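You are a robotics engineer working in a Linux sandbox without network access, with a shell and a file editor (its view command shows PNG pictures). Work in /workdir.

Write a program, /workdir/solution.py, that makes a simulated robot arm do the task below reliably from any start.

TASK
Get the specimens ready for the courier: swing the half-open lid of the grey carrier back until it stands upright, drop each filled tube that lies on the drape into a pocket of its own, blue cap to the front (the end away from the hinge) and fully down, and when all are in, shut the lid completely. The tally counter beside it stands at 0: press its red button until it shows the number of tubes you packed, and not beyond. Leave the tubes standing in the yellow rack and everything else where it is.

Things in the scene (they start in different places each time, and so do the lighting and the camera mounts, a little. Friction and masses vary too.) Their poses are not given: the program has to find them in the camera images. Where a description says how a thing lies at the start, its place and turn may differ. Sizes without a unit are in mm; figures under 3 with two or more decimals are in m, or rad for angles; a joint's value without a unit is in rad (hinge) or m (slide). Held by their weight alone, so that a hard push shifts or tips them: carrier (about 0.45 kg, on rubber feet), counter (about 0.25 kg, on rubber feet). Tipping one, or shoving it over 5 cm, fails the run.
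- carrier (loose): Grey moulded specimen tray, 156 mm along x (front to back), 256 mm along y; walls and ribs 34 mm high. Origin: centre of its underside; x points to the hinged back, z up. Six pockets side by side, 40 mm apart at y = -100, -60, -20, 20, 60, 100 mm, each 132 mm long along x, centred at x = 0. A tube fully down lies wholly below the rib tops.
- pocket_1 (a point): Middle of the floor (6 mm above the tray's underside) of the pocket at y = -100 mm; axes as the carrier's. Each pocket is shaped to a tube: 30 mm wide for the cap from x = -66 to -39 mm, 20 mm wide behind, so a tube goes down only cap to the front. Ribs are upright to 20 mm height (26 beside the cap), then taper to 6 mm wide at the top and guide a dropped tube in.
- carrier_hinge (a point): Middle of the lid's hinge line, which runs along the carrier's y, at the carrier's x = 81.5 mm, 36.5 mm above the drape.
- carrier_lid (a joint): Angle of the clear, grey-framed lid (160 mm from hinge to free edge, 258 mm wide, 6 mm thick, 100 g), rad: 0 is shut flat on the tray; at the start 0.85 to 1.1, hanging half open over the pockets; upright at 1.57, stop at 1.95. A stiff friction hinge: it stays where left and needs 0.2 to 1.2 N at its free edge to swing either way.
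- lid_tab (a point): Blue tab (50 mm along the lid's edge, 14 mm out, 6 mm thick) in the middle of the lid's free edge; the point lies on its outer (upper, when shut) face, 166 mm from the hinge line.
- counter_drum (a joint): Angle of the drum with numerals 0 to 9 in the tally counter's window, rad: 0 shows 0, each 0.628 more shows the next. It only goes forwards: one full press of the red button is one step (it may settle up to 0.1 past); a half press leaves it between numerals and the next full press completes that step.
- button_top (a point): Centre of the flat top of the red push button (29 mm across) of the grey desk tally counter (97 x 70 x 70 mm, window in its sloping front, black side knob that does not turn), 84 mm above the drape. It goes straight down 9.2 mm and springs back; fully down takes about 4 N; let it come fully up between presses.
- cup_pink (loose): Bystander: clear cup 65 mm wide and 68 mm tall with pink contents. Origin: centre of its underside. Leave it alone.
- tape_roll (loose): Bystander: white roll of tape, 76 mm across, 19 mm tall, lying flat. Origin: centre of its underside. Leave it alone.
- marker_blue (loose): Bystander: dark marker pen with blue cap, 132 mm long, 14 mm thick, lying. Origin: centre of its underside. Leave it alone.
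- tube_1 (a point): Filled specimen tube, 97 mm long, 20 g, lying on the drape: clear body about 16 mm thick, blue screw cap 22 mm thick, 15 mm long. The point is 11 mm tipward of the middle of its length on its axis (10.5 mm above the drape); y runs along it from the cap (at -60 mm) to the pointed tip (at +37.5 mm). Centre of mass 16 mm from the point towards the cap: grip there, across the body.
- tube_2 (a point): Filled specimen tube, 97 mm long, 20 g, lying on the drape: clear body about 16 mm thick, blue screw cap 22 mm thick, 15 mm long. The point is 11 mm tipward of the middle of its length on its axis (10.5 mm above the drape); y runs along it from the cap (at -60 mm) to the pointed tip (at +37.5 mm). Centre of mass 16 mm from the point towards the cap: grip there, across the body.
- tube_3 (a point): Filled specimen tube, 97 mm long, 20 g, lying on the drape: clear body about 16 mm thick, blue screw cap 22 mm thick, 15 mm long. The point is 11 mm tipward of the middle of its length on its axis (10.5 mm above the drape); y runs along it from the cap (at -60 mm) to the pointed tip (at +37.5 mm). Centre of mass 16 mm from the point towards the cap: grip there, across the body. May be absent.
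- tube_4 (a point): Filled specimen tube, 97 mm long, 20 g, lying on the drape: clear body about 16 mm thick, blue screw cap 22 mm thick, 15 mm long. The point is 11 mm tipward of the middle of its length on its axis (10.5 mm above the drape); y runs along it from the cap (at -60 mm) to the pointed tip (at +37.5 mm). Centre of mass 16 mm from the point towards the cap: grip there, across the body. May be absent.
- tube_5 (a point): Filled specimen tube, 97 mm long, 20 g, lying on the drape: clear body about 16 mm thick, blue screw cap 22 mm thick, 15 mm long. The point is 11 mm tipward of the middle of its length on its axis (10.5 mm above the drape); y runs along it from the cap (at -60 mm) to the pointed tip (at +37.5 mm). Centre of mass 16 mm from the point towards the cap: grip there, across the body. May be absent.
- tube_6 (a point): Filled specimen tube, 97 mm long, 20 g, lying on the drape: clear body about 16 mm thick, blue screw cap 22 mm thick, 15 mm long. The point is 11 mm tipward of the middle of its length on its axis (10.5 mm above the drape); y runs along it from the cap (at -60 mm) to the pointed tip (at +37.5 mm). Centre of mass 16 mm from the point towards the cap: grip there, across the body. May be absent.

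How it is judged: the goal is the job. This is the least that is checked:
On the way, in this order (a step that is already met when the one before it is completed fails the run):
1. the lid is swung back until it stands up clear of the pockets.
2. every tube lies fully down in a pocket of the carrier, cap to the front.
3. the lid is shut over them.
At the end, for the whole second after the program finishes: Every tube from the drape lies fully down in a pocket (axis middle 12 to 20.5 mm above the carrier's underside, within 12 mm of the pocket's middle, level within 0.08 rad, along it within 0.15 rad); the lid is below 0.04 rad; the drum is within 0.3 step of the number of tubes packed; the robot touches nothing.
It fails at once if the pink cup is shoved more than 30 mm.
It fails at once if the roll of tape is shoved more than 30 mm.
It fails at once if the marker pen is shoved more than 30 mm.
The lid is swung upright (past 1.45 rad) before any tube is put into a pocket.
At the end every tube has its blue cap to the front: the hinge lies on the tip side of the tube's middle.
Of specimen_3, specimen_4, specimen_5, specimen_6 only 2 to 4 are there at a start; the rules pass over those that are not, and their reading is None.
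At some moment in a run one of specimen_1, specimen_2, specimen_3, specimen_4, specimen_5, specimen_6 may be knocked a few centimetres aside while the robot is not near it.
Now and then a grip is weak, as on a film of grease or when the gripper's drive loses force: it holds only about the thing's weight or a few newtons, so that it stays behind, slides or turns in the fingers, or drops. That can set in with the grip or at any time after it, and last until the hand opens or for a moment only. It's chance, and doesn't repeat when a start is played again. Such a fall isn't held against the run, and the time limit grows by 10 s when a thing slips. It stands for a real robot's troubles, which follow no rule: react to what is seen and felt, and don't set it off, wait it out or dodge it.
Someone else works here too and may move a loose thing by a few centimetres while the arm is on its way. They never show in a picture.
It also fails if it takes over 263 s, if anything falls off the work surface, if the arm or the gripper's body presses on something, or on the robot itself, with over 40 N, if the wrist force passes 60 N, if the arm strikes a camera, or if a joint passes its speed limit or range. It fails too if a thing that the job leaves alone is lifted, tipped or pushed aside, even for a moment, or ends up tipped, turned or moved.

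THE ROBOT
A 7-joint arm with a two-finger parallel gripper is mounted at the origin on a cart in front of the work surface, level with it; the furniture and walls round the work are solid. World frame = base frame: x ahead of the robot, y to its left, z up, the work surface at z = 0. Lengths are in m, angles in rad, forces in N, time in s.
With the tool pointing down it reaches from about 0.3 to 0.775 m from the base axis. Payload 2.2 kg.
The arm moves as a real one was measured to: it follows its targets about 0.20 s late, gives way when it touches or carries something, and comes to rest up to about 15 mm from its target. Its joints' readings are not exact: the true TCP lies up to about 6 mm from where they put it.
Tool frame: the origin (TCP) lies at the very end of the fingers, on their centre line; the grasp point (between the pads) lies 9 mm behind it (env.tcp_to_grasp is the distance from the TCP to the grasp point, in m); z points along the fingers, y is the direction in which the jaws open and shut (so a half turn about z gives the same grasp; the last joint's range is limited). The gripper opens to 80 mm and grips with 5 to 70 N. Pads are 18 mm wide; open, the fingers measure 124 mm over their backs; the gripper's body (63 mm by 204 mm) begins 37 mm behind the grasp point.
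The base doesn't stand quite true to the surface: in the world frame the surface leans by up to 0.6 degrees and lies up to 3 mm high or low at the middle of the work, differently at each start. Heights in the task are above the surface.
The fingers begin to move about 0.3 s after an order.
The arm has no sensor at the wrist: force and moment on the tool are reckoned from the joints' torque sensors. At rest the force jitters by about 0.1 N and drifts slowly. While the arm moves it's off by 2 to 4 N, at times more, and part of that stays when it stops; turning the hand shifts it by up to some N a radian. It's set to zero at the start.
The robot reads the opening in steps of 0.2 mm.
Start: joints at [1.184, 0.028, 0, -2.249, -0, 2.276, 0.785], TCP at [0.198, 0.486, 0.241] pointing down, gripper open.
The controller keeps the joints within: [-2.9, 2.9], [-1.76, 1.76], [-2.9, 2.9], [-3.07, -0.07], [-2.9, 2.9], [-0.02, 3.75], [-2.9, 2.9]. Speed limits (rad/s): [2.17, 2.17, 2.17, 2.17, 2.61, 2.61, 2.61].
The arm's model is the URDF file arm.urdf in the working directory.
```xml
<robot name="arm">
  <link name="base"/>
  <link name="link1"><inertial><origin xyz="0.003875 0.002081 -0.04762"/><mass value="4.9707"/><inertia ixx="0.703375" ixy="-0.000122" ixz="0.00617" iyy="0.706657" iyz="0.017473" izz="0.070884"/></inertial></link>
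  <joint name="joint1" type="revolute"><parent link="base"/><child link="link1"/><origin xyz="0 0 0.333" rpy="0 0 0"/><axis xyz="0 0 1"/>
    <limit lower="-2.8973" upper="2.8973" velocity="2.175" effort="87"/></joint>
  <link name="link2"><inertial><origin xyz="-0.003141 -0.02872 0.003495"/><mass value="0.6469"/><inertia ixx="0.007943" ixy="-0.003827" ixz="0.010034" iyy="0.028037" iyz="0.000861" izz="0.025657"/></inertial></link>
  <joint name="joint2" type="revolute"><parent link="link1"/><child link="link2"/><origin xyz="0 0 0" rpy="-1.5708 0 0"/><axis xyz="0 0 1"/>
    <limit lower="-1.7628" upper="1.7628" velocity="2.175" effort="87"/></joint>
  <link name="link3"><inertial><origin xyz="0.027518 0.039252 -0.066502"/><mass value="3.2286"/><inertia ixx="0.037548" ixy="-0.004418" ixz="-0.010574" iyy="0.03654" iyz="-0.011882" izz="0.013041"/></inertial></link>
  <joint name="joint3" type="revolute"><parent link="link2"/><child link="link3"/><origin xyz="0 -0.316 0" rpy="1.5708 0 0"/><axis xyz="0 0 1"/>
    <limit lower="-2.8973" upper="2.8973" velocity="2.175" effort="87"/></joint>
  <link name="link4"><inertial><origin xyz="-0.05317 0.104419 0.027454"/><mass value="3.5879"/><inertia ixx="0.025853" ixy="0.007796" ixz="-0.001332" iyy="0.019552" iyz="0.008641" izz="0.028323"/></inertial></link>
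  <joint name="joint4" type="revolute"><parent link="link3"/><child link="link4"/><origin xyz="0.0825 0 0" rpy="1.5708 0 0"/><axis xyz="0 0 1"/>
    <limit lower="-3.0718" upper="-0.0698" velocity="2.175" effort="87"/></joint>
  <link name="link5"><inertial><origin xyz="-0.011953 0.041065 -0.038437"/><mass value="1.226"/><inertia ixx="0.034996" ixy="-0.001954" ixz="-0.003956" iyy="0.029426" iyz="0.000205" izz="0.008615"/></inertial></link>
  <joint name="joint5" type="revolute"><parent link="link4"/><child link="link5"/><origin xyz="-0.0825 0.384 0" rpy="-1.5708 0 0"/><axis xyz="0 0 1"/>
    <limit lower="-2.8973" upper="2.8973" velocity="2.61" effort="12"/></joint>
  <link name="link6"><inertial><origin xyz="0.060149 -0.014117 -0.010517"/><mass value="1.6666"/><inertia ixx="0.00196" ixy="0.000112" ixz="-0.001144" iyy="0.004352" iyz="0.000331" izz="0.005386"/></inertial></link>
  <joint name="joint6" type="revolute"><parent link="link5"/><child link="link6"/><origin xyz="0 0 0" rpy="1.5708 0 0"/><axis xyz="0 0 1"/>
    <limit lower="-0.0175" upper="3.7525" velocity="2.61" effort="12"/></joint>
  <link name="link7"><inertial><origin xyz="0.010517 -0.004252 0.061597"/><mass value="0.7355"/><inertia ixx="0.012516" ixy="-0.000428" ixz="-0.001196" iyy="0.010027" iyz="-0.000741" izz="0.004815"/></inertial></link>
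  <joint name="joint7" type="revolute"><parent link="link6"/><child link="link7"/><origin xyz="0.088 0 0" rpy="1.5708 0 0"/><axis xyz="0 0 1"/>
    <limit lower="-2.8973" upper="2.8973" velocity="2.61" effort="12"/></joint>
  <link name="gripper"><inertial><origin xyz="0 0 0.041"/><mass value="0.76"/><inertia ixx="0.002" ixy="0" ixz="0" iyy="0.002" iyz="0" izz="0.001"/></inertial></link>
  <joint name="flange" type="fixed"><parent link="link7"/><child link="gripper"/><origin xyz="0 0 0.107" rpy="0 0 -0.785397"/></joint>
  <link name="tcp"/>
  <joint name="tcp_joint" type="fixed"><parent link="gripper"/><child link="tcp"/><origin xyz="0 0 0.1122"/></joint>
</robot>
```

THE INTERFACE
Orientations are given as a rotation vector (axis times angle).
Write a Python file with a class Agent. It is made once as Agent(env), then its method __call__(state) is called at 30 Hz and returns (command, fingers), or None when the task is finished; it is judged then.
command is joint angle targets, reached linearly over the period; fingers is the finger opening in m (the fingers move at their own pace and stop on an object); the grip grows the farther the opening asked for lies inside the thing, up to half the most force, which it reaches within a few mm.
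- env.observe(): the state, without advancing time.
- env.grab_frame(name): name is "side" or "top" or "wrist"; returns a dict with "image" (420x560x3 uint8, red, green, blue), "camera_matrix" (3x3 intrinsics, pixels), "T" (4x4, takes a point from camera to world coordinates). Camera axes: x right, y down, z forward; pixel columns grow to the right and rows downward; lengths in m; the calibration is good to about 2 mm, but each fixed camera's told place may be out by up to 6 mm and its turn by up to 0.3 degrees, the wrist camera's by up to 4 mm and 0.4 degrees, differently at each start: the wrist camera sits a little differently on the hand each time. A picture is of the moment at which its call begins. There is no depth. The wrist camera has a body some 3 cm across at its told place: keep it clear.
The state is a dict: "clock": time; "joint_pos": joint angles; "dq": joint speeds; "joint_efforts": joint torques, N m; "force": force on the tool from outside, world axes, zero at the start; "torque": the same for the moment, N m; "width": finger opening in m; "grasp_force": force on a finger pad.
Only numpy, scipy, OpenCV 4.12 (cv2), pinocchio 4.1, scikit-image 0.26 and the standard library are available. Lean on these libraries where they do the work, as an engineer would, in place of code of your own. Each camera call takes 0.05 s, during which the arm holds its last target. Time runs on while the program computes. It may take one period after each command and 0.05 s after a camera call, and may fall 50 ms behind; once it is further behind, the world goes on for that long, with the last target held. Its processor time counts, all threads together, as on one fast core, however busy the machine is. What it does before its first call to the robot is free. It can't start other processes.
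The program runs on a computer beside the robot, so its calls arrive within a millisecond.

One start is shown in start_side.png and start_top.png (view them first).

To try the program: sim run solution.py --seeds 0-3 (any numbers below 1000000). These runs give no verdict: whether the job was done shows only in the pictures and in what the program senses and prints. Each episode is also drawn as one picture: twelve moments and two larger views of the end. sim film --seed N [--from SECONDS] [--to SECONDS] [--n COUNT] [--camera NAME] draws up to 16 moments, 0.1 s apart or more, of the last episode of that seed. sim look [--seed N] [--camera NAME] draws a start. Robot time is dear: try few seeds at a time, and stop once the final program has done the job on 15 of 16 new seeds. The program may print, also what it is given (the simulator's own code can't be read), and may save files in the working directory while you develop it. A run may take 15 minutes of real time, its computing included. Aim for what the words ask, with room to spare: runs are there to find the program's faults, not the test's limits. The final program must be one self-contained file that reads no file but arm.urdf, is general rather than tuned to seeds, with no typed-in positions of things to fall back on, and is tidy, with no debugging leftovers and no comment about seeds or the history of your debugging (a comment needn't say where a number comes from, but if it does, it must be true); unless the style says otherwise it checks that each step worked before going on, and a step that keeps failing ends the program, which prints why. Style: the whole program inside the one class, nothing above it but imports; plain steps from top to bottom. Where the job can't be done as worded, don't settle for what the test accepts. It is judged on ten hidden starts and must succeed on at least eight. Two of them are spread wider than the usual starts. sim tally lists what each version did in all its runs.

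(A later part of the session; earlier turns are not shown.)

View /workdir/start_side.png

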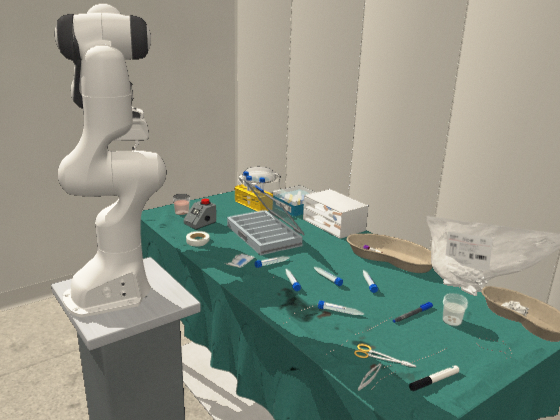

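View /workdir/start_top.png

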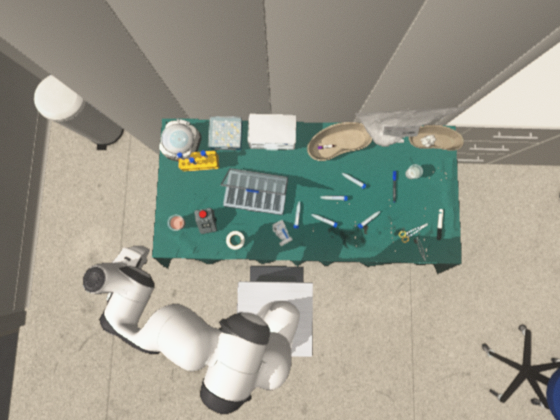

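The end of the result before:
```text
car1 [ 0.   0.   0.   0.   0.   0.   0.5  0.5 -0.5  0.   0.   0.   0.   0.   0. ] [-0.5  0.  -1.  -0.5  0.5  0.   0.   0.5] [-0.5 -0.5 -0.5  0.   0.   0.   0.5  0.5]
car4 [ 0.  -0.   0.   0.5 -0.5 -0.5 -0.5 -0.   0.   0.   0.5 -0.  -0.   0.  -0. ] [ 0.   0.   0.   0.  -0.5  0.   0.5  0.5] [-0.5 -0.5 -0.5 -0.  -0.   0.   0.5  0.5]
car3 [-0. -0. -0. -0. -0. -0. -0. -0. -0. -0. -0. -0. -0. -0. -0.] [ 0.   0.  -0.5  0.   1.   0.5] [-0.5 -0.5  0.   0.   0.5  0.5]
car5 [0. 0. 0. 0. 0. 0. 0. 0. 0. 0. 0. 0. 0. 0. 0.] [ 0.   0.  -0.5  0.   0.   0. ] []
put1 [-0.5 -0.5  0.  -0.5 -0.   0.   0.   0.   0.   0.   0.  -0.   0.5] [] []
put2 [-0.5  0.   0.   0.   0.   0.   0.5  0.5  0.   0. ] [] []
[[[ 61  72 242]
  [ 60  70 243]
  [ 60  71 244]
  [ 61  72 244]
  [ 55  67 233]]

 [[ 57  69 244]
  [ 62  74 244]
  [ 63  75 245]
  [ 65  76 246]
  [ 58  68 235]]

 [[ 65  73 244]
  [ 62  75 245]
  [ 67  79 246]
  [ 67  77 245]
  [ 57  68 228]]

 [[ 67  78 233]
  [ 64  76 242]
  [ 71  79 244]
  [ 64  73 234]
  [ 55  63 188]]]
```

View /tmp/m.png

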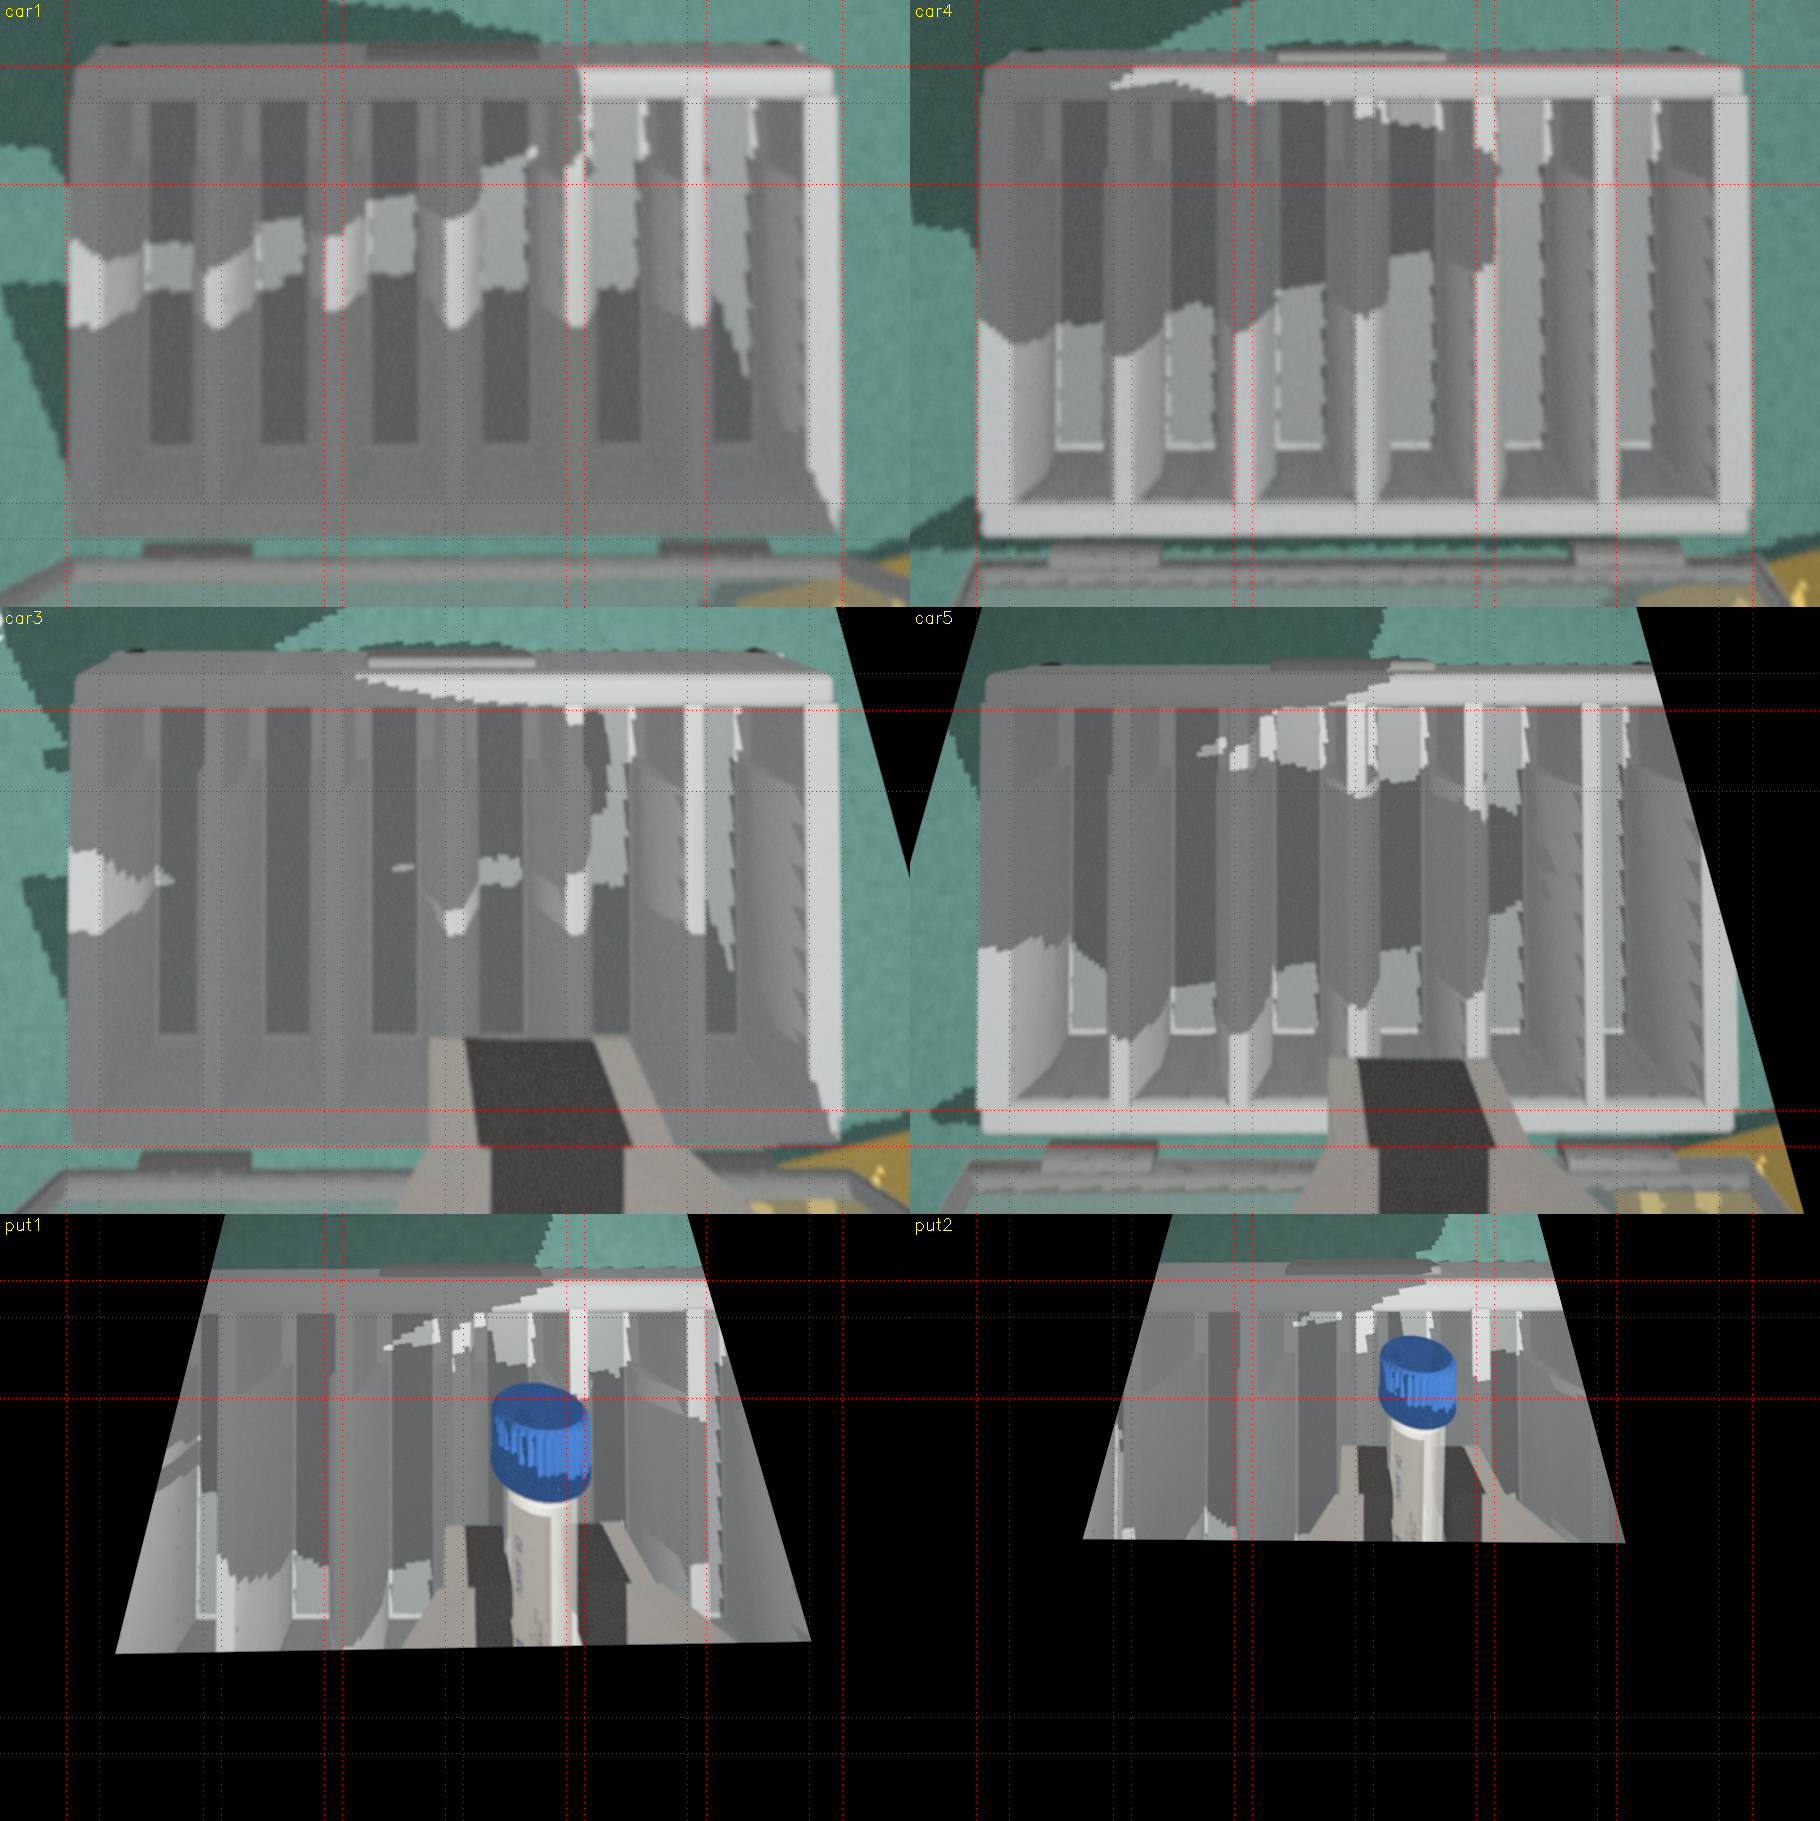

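```bash
cd /workdir; cat > dev/ed.py <<'E'
s=open('solution.py').read()
def rep(a,b):
    global s
    assert s.count(a)==1,(s.count(a),a)
    s=s.replace(a,b)
def method(name,new):
    global s
    import re
    i=s.index(f'    def {name}('); j=i+10+re.search(r'\n    (def |# ---|@static)',s[i+10:]).start()+1
    s=s[:i]+(new.strip('\n')+'\n\n' if new else '')+s[j:]
def save(): open('solution.py','w').write(s)
E
python3 - <<'E'
exec(open('dev/ed.py').read())
rep('z = 0.002 if (eye[:2] - [x, y]) @ normal > 0 else self.WALL_TOP - 0.001','z = 0.003 if (eye[:2] - [x, y]) @ normal > 0 else self.WALL_TOP')
rep('"red", 0.45','"red", 0.37')
save()
E
cat > dev/wrap.py <<'E'

import pickle,sys,time
Base=Agent
class Agent(Base):
    def __init__(s,env):
        np.set_printoptions(precision=4,suppress=True,linewidth=200)
        s.F=[];s.L=[];s.N=[]
        class E:
            observe=staticmethod(env.observe)
            @staticmethod
            def grab_frame(n):
                st=env.observe(); f=env.grab_frame(n)
                s.F.append(dict(f,cam=n,st=st,by=sys._getframe(2).f_code.co_name,**{k:np.copy(getattr(s,k,0)) for k in('carrier','lid','level','camera_shift')})); return f
        super().__init__(E)
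    def note(s,*a): s.N.append(f"{s.state['clock']:.1f} "+' '.join(map(str,a)))
    def __call__(s,st):
        r=None
        try: r=super().__call__(st)
        finally:
            s.L.append((st,s.pose.copy(),s.target.copy(),s.opening))
            if r is None or (st['clock']>258 and not hasattr(s,'dumped')):
                s.dumped=1
                for c in ('top','side','wrist'): s.look(c)
                name=f"data/run_{int(s.F[0]['image'].sum())%99991}_{len(s.L)}.pkl"; pickle.dump((s.F,s.L,s.N),open(name,'wb')); print('LOG',name)
        return r
def _g(n,fmt):
    def f(s,*a,**k):
        r=yield from getattr(Base,n)(s,*a,**k); s.note(n,*fmt(s,r)); return r
    f.__name__=n; setattr(Agent,n,f)
def _f(n,fmt):
    def f(s,*a,**k):
        r=getattr(Base,n)(s,*a,**k); s.note(n,*fmt(s,r)); return r
    setattr(Agent,n,f)
_g('inspect_lid',lambda s,r:(s.carrier,round(s.lid,2))); _g('inspect_pockets',lambda s,r:(s.carrier,s.filled*1,s.strays))
_g('touch_down',lambda s,r:(round(r,4),round(s.level,4),round(s.state['grasp_force'],1))); _g('set_fingers',lambda s,r:(round(s.state['width'],4),round(s.state['grasp_force'],1),s.hand_pose()-s.pose))
_f('measure_held_cap',lambda s,r:(r,)); _f('track_carrier',lambda s,r:(r,s.carrier)); _f('find_button',lambda s,r:(r,)); _f('measure_lid',lambda s,r:(round(r,2),))
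E
cat > dev/go.sh <<'E'
#!/bin/bash
cd /workdir; cat solution.py dev/wrap.py $2 > dev/logged.py
sim run dev/logged.py --seeds $1 | tee /tmp/out.txt | grep -v LOG
awk '/^seed [0-9]+:/{s=$2; sub(":","",s)} /LOG/{system("mv " $2 " data/s" s ".pkl")}' /tmp/out.txt
E
chmod +x dev/go.sh
cat > dev/show.py <<'E'
import sys; sys.path.insert(0,'dev')
from off import *
F,L,N=pickle.load(open(f'data/s{sys.argv[1]}.pkl','rb')); t0,t1=(map(float,sys.argv[2:4])) if len(sys.argv)>2 else (0,999)
print('\n'.join(n for n in N if t0<=float(n.split()[0])<=t1))
it=[(f"{f['st']['clock']:.1f} {f['by']}",f['image']) for f in F if t0<=f['st']['clock']<=t1]
c=3 if len(it)<10 else 5 if len(it)<31 else 8
sheet(it,'/tmp/m.png',c,min(1,3.5/c))
L=[l for l in L if t0<=l[0]['clock']<=t1]; t=np.array([l[0]['clock'] for l in L]); H=np.array([a.hand_pose(l[0]) for l in L]); P=np.array([l[1] for l in L])
Pd=np.array([np.interp(t-.09,t,p) for p in P.T]).T
plot(t,[('xyz',list(H.T[:3])),('err',list(np.clip(H-Pd,-.012,.012).T[:3])),('F',list(np.array([l[0]['force'] for l in L]).T)),('gf,w',[np.array([l[0]['grasp_force'] for l in L]),np.array([l[0]['width']*1e3 for l in L])])],'/tmp/m3.png')
E
time dev/go.sh 0; python3 dev/show.py 0
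```

View /tmp/m.png

View /tmp/m3.png

```text
seed 0: stopped at 56.38 s: joint 5 passed its speed limit (56.38 s, 0.2 s of it while the program computed)
  peaks (forces smoothed over 0.04 s; joint_speed as a share of its limit): {'wrist_N': 16.25, 'joint_speed': 1.11}; upsets: ['specimen_2 knocked at 46.3 s']
  printed:
    56 s, open lid: the hand ran into something.
seed 0 drawn, picture: /workdir/pics/film_3_0.png
1 run

real	1m14.803s
user	0m0.040s
sys	0m0.019s
Traceback (most recent call last):
  File "/workdir/dev/show.py", line 3, in <module>
    F,L,N=pickle.load(open(f'data/s{sys.argv[1]}.pkl','rb')); t0,t1=(map(float,sys.argv[2:4])) if len(sys.argv)>2 else (0,999)
                      ~~~~^^^^^^^^^^^^^^^^^^^^^^^^^^^^^^^^^
FileNotFoundError: [Errno 2] No such file or directory: 'data/s0.pkl'
```

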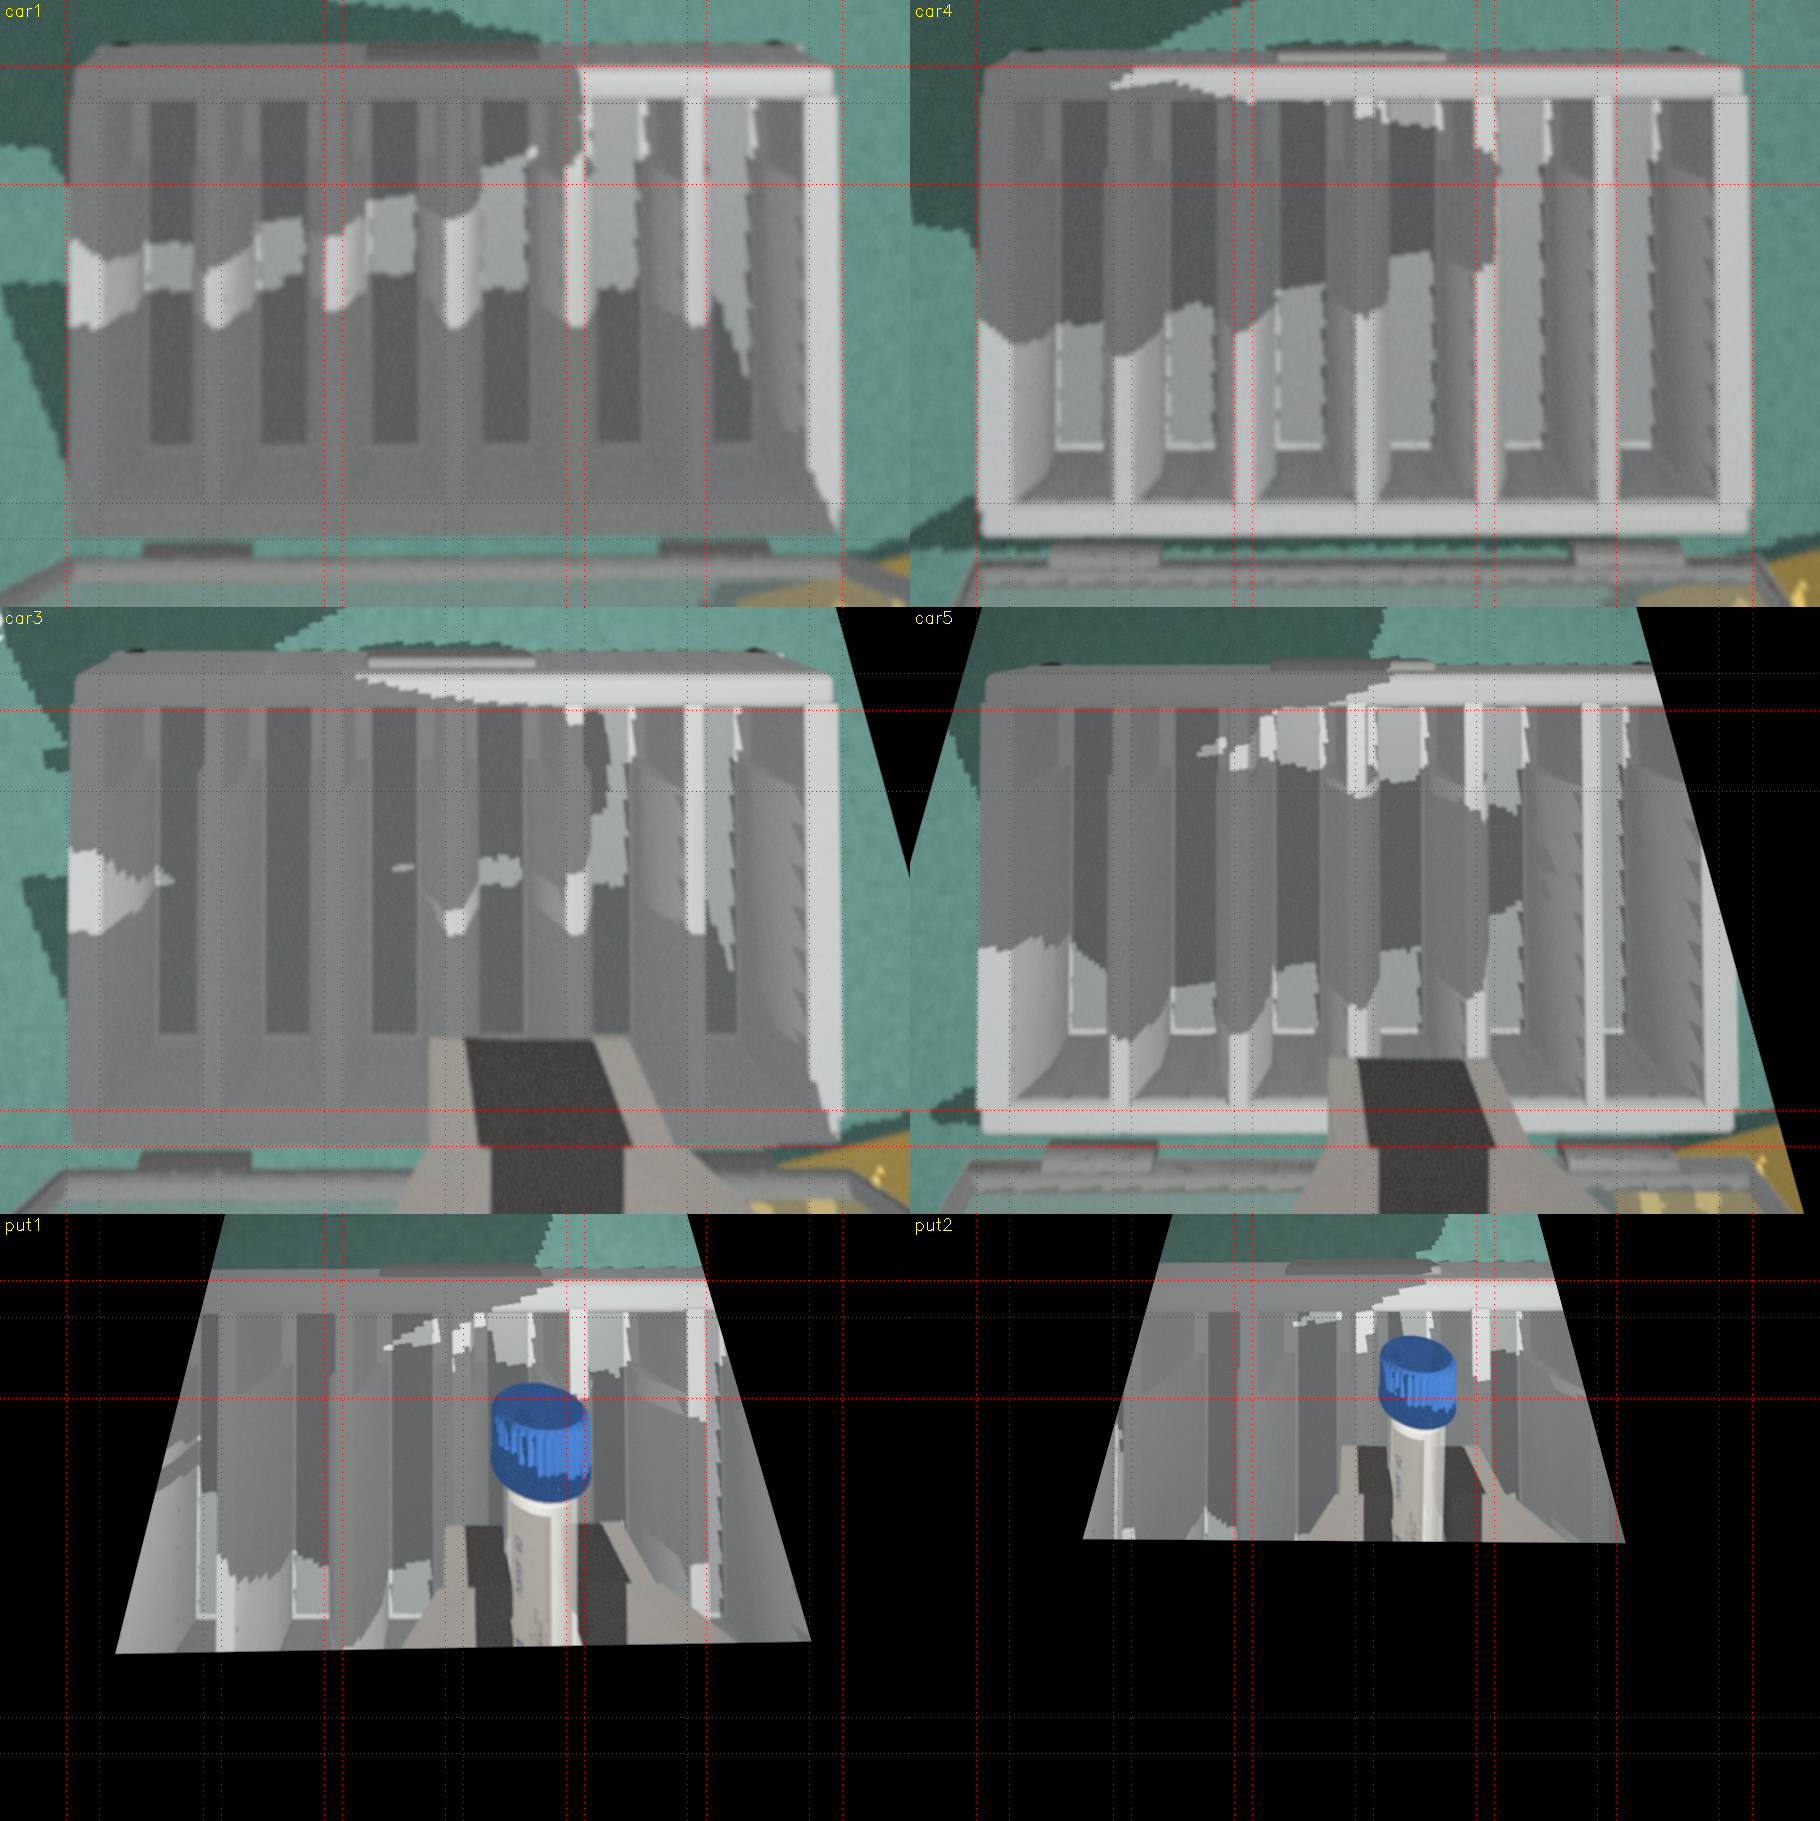

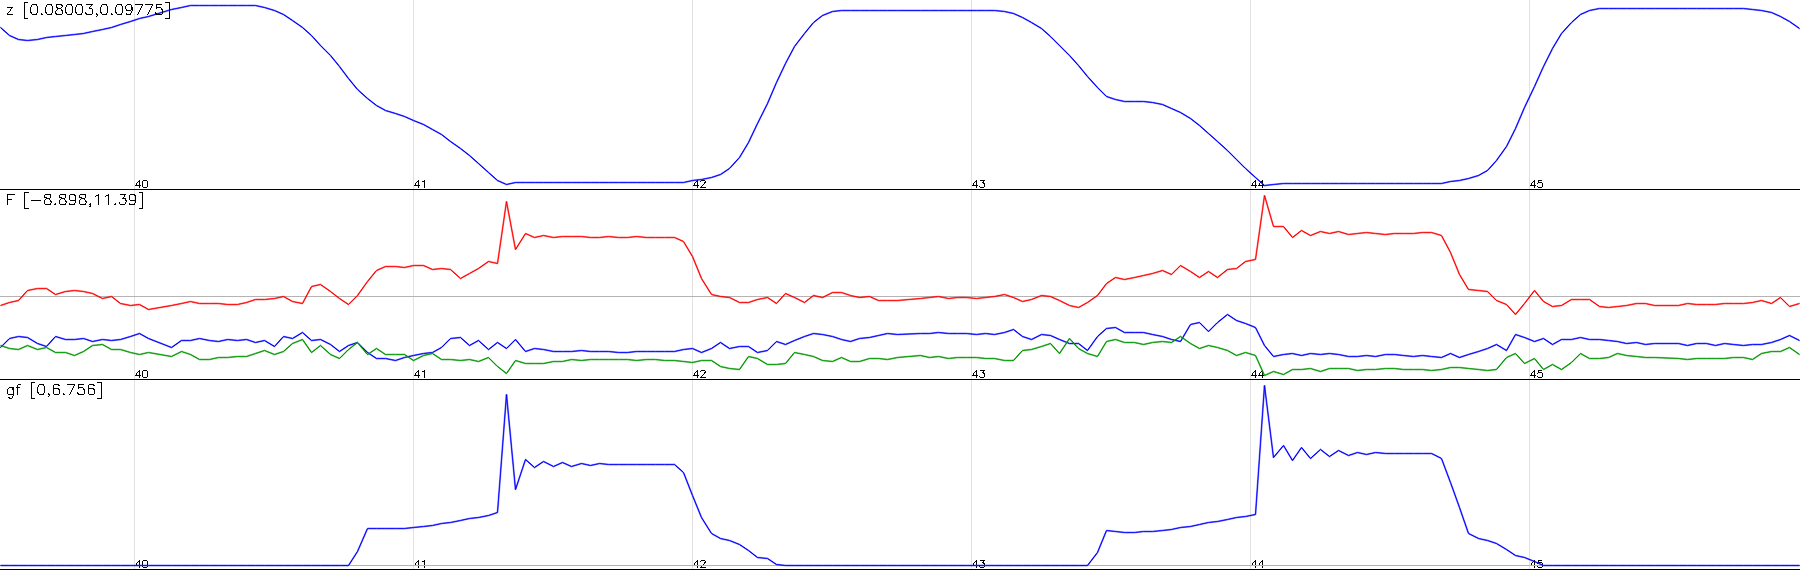

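```bash
cd /workdir; python3 - <<'E'
exec(open('dev/ed.py').read())
rep('''            error = pin.log6(pin.updateFramePlacement(self.model, self.data, self.tcp).actInv(goal)).vector
            if np.abs(error).max() < 1e-6:
                break
''','''            error = pin.log6(self.tool_frame(joints).actInv(goal)).vector
            if np.abs(error).max() < 1e-6:
                return np.clip(joints, self.model.lowerPositionLimit + 0.06, self.model.upperPositionLimit - 0.06)
''')
rep('''jacobian.T @ error)
        return np.clip(joints, self.model.lowerPositionLimit + 0.06, self.model.upperPositionLimit - 0.06)
''','''jacobian.T @ error)
        raise RuntimeError("the place is out of the arm's reach")

    def tool_frame(self, joints):
        pin.forwardKinematics(self.model, self.data, np.array(joints))
        return pin.updateFramePlacement(self.model, self.data, self.tcp)
''')
rep('''        pin.forwardKinematics(self.model, self.data, np.array((state or self.state)["joint_pos"]))
        tool = pin.updateFramePlacement(self.model, self.data, self.tcp)
''','''        tool = self.tool_frame((state or self.state)["joint_pos"])
''')
save()
E
cat > /tmp/d.py <<'E'
import sys; sys.path.insert(0,'dev')
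from off import *
import pinocchio as pin
M=pin.crba(a.model,a.data,env.q); print('sym',np.allclose(M,M.T))
for goal in ([.47,.2,.28,3],[.33,-.1,0,-2.1],[.34,-.25,.0,2.9],[.3,.05,.25,2],[.55,-.15,.05,3.5],[.55,.1,.05,3.5],[.72,.3,.25,3],[.72,.3,.29,3],[.65,-.42,0,0]):
    n=0;Q=[];C=[]
    for _ in a.move(np.array(goal)):
        env.q=a.past_targets[1]; a.state=env.observe(); C.append(a.servo()); Q.append(a.target)
    print(len(Q)/30,a.hand_pose(),a.target,np.abs(np.diff(Q,axis=0)).max()*30,np.abs(np.diff(C,axis=0)).max()*30)
E
python3 /tmp/d.py
```

```text
sym True
3.066666666666667 [0.47 0.2  0.28 3.  ] [ 0.4023 -0.0653  0.     -2.2521 -0.      2.1867 -1.8123] 1.8190270244474993 1.8533755401771712
Traceback (most recent call last):
  File "/tmp/d.py", line 7, in <module>
    for _ in a.move(np.array(goal)):
             ~~~~~~^^^^^^^^^^^^^^^^
  File "/workdir/solution.py", line 664, in move
    yield from self.follow(self.pose + sum(np.outer(self.ease((times - begin) / duration), change)
  File "/workdir/solution.py", line 676, in follow
    path.append(np.r_[self.solve_joints(pose, path[-1][:7]), pose])
                      ~~~~~~~~~~~~~~~~~^^^^^^^^^^^^^^^^^^^^
  File "/workdir/solution.py", line 750, in solve_joints
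    raise RuntimeError("the place is out of the arm's reach")
RuntimeError: the place is out of the arm's reach
```

```bash
cd /workdir; python3 - <<'E'
exec(open('dev/ed.py').read())
rep('''        joints, free = guess.copy(), [0, 1, 3, 4, 5, 6]
        joints[2] = np.clip(2 * radius * excess, 0, 0.7)
''','''        joints, free = guess.copy(), [0, 1, 3, 4, 5, 6]
        joints[2] = np.clip(excess, 0, 0.6) * np.clip(6 * (radius - 0.37), 0, 1.2)
        if joints[2] == 0:
            joints[4], free = 0, [0, 1, 3, 5, 6]
''')
rep('np.abs(error).max() < 1e-6','np.abs(error).max() < 2e-5')
save()
E
python3 /tmp/d.py
```

```text
sym True
Traceback (most recent call last):
  File "/tmp/d.py", line 7, in <module>
    for _ in a.move(np.array(goal)):
             ~~~~~~^^^^^^^^^^^^^^^^
  File "/workdir/solution.py", line 664, in move
    yield from self.follow(self.pose + sum(np.outer(self.ease((times - begin) / duration), change)
  File "/workdir/solution.py", line 676, in follow
    path.append(np.r_[self.solve_joints(pose, path[-1][:7]), pose])
                      ~~~~~~~~~~~~~~~~~^^^^^^^^^^^^^^^^^^^^
  File "/workdir/solution.py", line 751, in solve_joints
    joints[free] += np.linalg.solve(jacobian.T @ jacobian + 1e-5 * np.eye(6), jacobian.T @ error)
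                                    ~~~~~~~~~~~~~~~~~~~~~~^~~~~~~~~~~~~~~~~~
ValueError: operands could not be broadcast together with shapes (5,5) (6,6)
```

```bash
cd /workdir; sed -i 's/1e-5 \* np.eye(6)/1e-5 * np.eye(len(free))/' solution.py; python3 /tmp/d.py
```

```text
sym True
3.066666666666667 [0.47 0.2  0.28 3.  ] [ 0.4023 -0.0653  0.     -2.2521  0.      2.1867 -1.8123] 1.8190263130932456 1.8533744716944356
5.2 [ 0.33 -0.1   0.   -2.1 ] [-0.2942  0.3332  0.     -2.8266  0.      3.1598  2.5911] 1.6934420258780318 1.7086744885705307
5.8 [ 0.34 -0.25 -0.    2.9 ] [-0.634   0.4132  0.     -2.5984  0.      3.0116 -2.7486] 1.8220173047492123 1.8317996883951306
2.1333333333333333 [0.3  0.05 0.25 2.  ] [ 0.1651 -0.7116  0.     -2.9052  0.      2.1936 -1.0495] 1.8117336618235869 1.886702296976026
2.3 [ 0.55 -0.15  0.05  3.5 ] [-0.5418  0.5324  0.2595 -2.1266 -0.2687  2.6288 -2.7961] 1.8137626685399888 3.0927981823099375
1.5333333333333334 [0.55 0.1  0.05 3.5 ] [ 0.1798  0.4911  0.     -2.1746  0.      2.6657 -2.5348] 1.4803238232642606 1.987469688522219
1.9666666666666666 [0.72 0.3  0.25 3.  ] [ 0.3948  0.9035  0.     -0.8651  0.      1.7686 -1.8198] 1.515269414220346 1.7439521726894425
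0.9333333333333333 [0.72 0.3  0.29 3.  ] [ 0.3948  0.9332  0.     -0.7104  0.      1.6435 -1.8198] 0.46270294191453565 1.0284411375853009
3.3 [ 0.65 -0.42  0.    0.  ] [-0.5737  1.1946  0.     -0.9883  0.      2.183   0.2117] 1.2267552916619118 1.2675405584500288
```

```bash
cd /workdir; python3 - <<'E'
exec(open('dev/ed.py').read())
rep('''        load = np.max(''','''        path[1:-1] = ndimage.gaussian_filter1d(path, 1.5, axis=0, mode="nearest")[1:-1]
        load = np.max(''')
save()
E
python3 /tmp/d.py | cut -c1-200 | awk '{print $1,$(NF-1),$NF}'; time dev/go.sh 0; rm /tmp/m*.png; python3 dev/show.py 0
```

```text
sym sym True
3.066666666666667 1.8081034648053258 1.8420642778696505
5.2 1.6919927118516487 1.707202523670071
5.8 1.820433486617103 1.8302036895484688
2.1 1.8261752900020456 1.9018797245629404
2.3 1.8005859818186165 1.8592211454575813
1.5 1.4176167807630393 1.554498751451405
1.9666666666666666 1.4985132262461565 1.7231683951037913
0.9333333333333333 0.44003218579158343 1.7150185737185009
3.3 1.2247074722789386 1.2578823645217263
seed 0: ran (11.44 s, 0.12 s of it while the program computed)
  peaks (forces smoothed over 0.04 s; joint_speed as a share of its limit): {'wrist_N': 4.07, 'joint_speed': 0.7}
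  printed:
    10 s, open lid: the lid's blue tab is not to be seen.
    10 s, open lid: the lid's blue tab is not to be seen.
    10 s, open lid: the lid's blue tab is not to be seen.
    Giving up: 'open lid' failed 3 times, lastly because the lid's blue tab is not to be seen.
seed 0 drawn, picture: /workdir/pics/film_4_0.png
1 run
0.0 measure_lid 1.08
3.3 measure_lid 1.05
3.3 inspect_lid [ 0.5142  0.1748  0.0084 -0.1454] 1.05

real	0m25.562s
user	0m0.042s
sys	0m0.011s
```

View /tmp/m.png

View /tmp/m3.png

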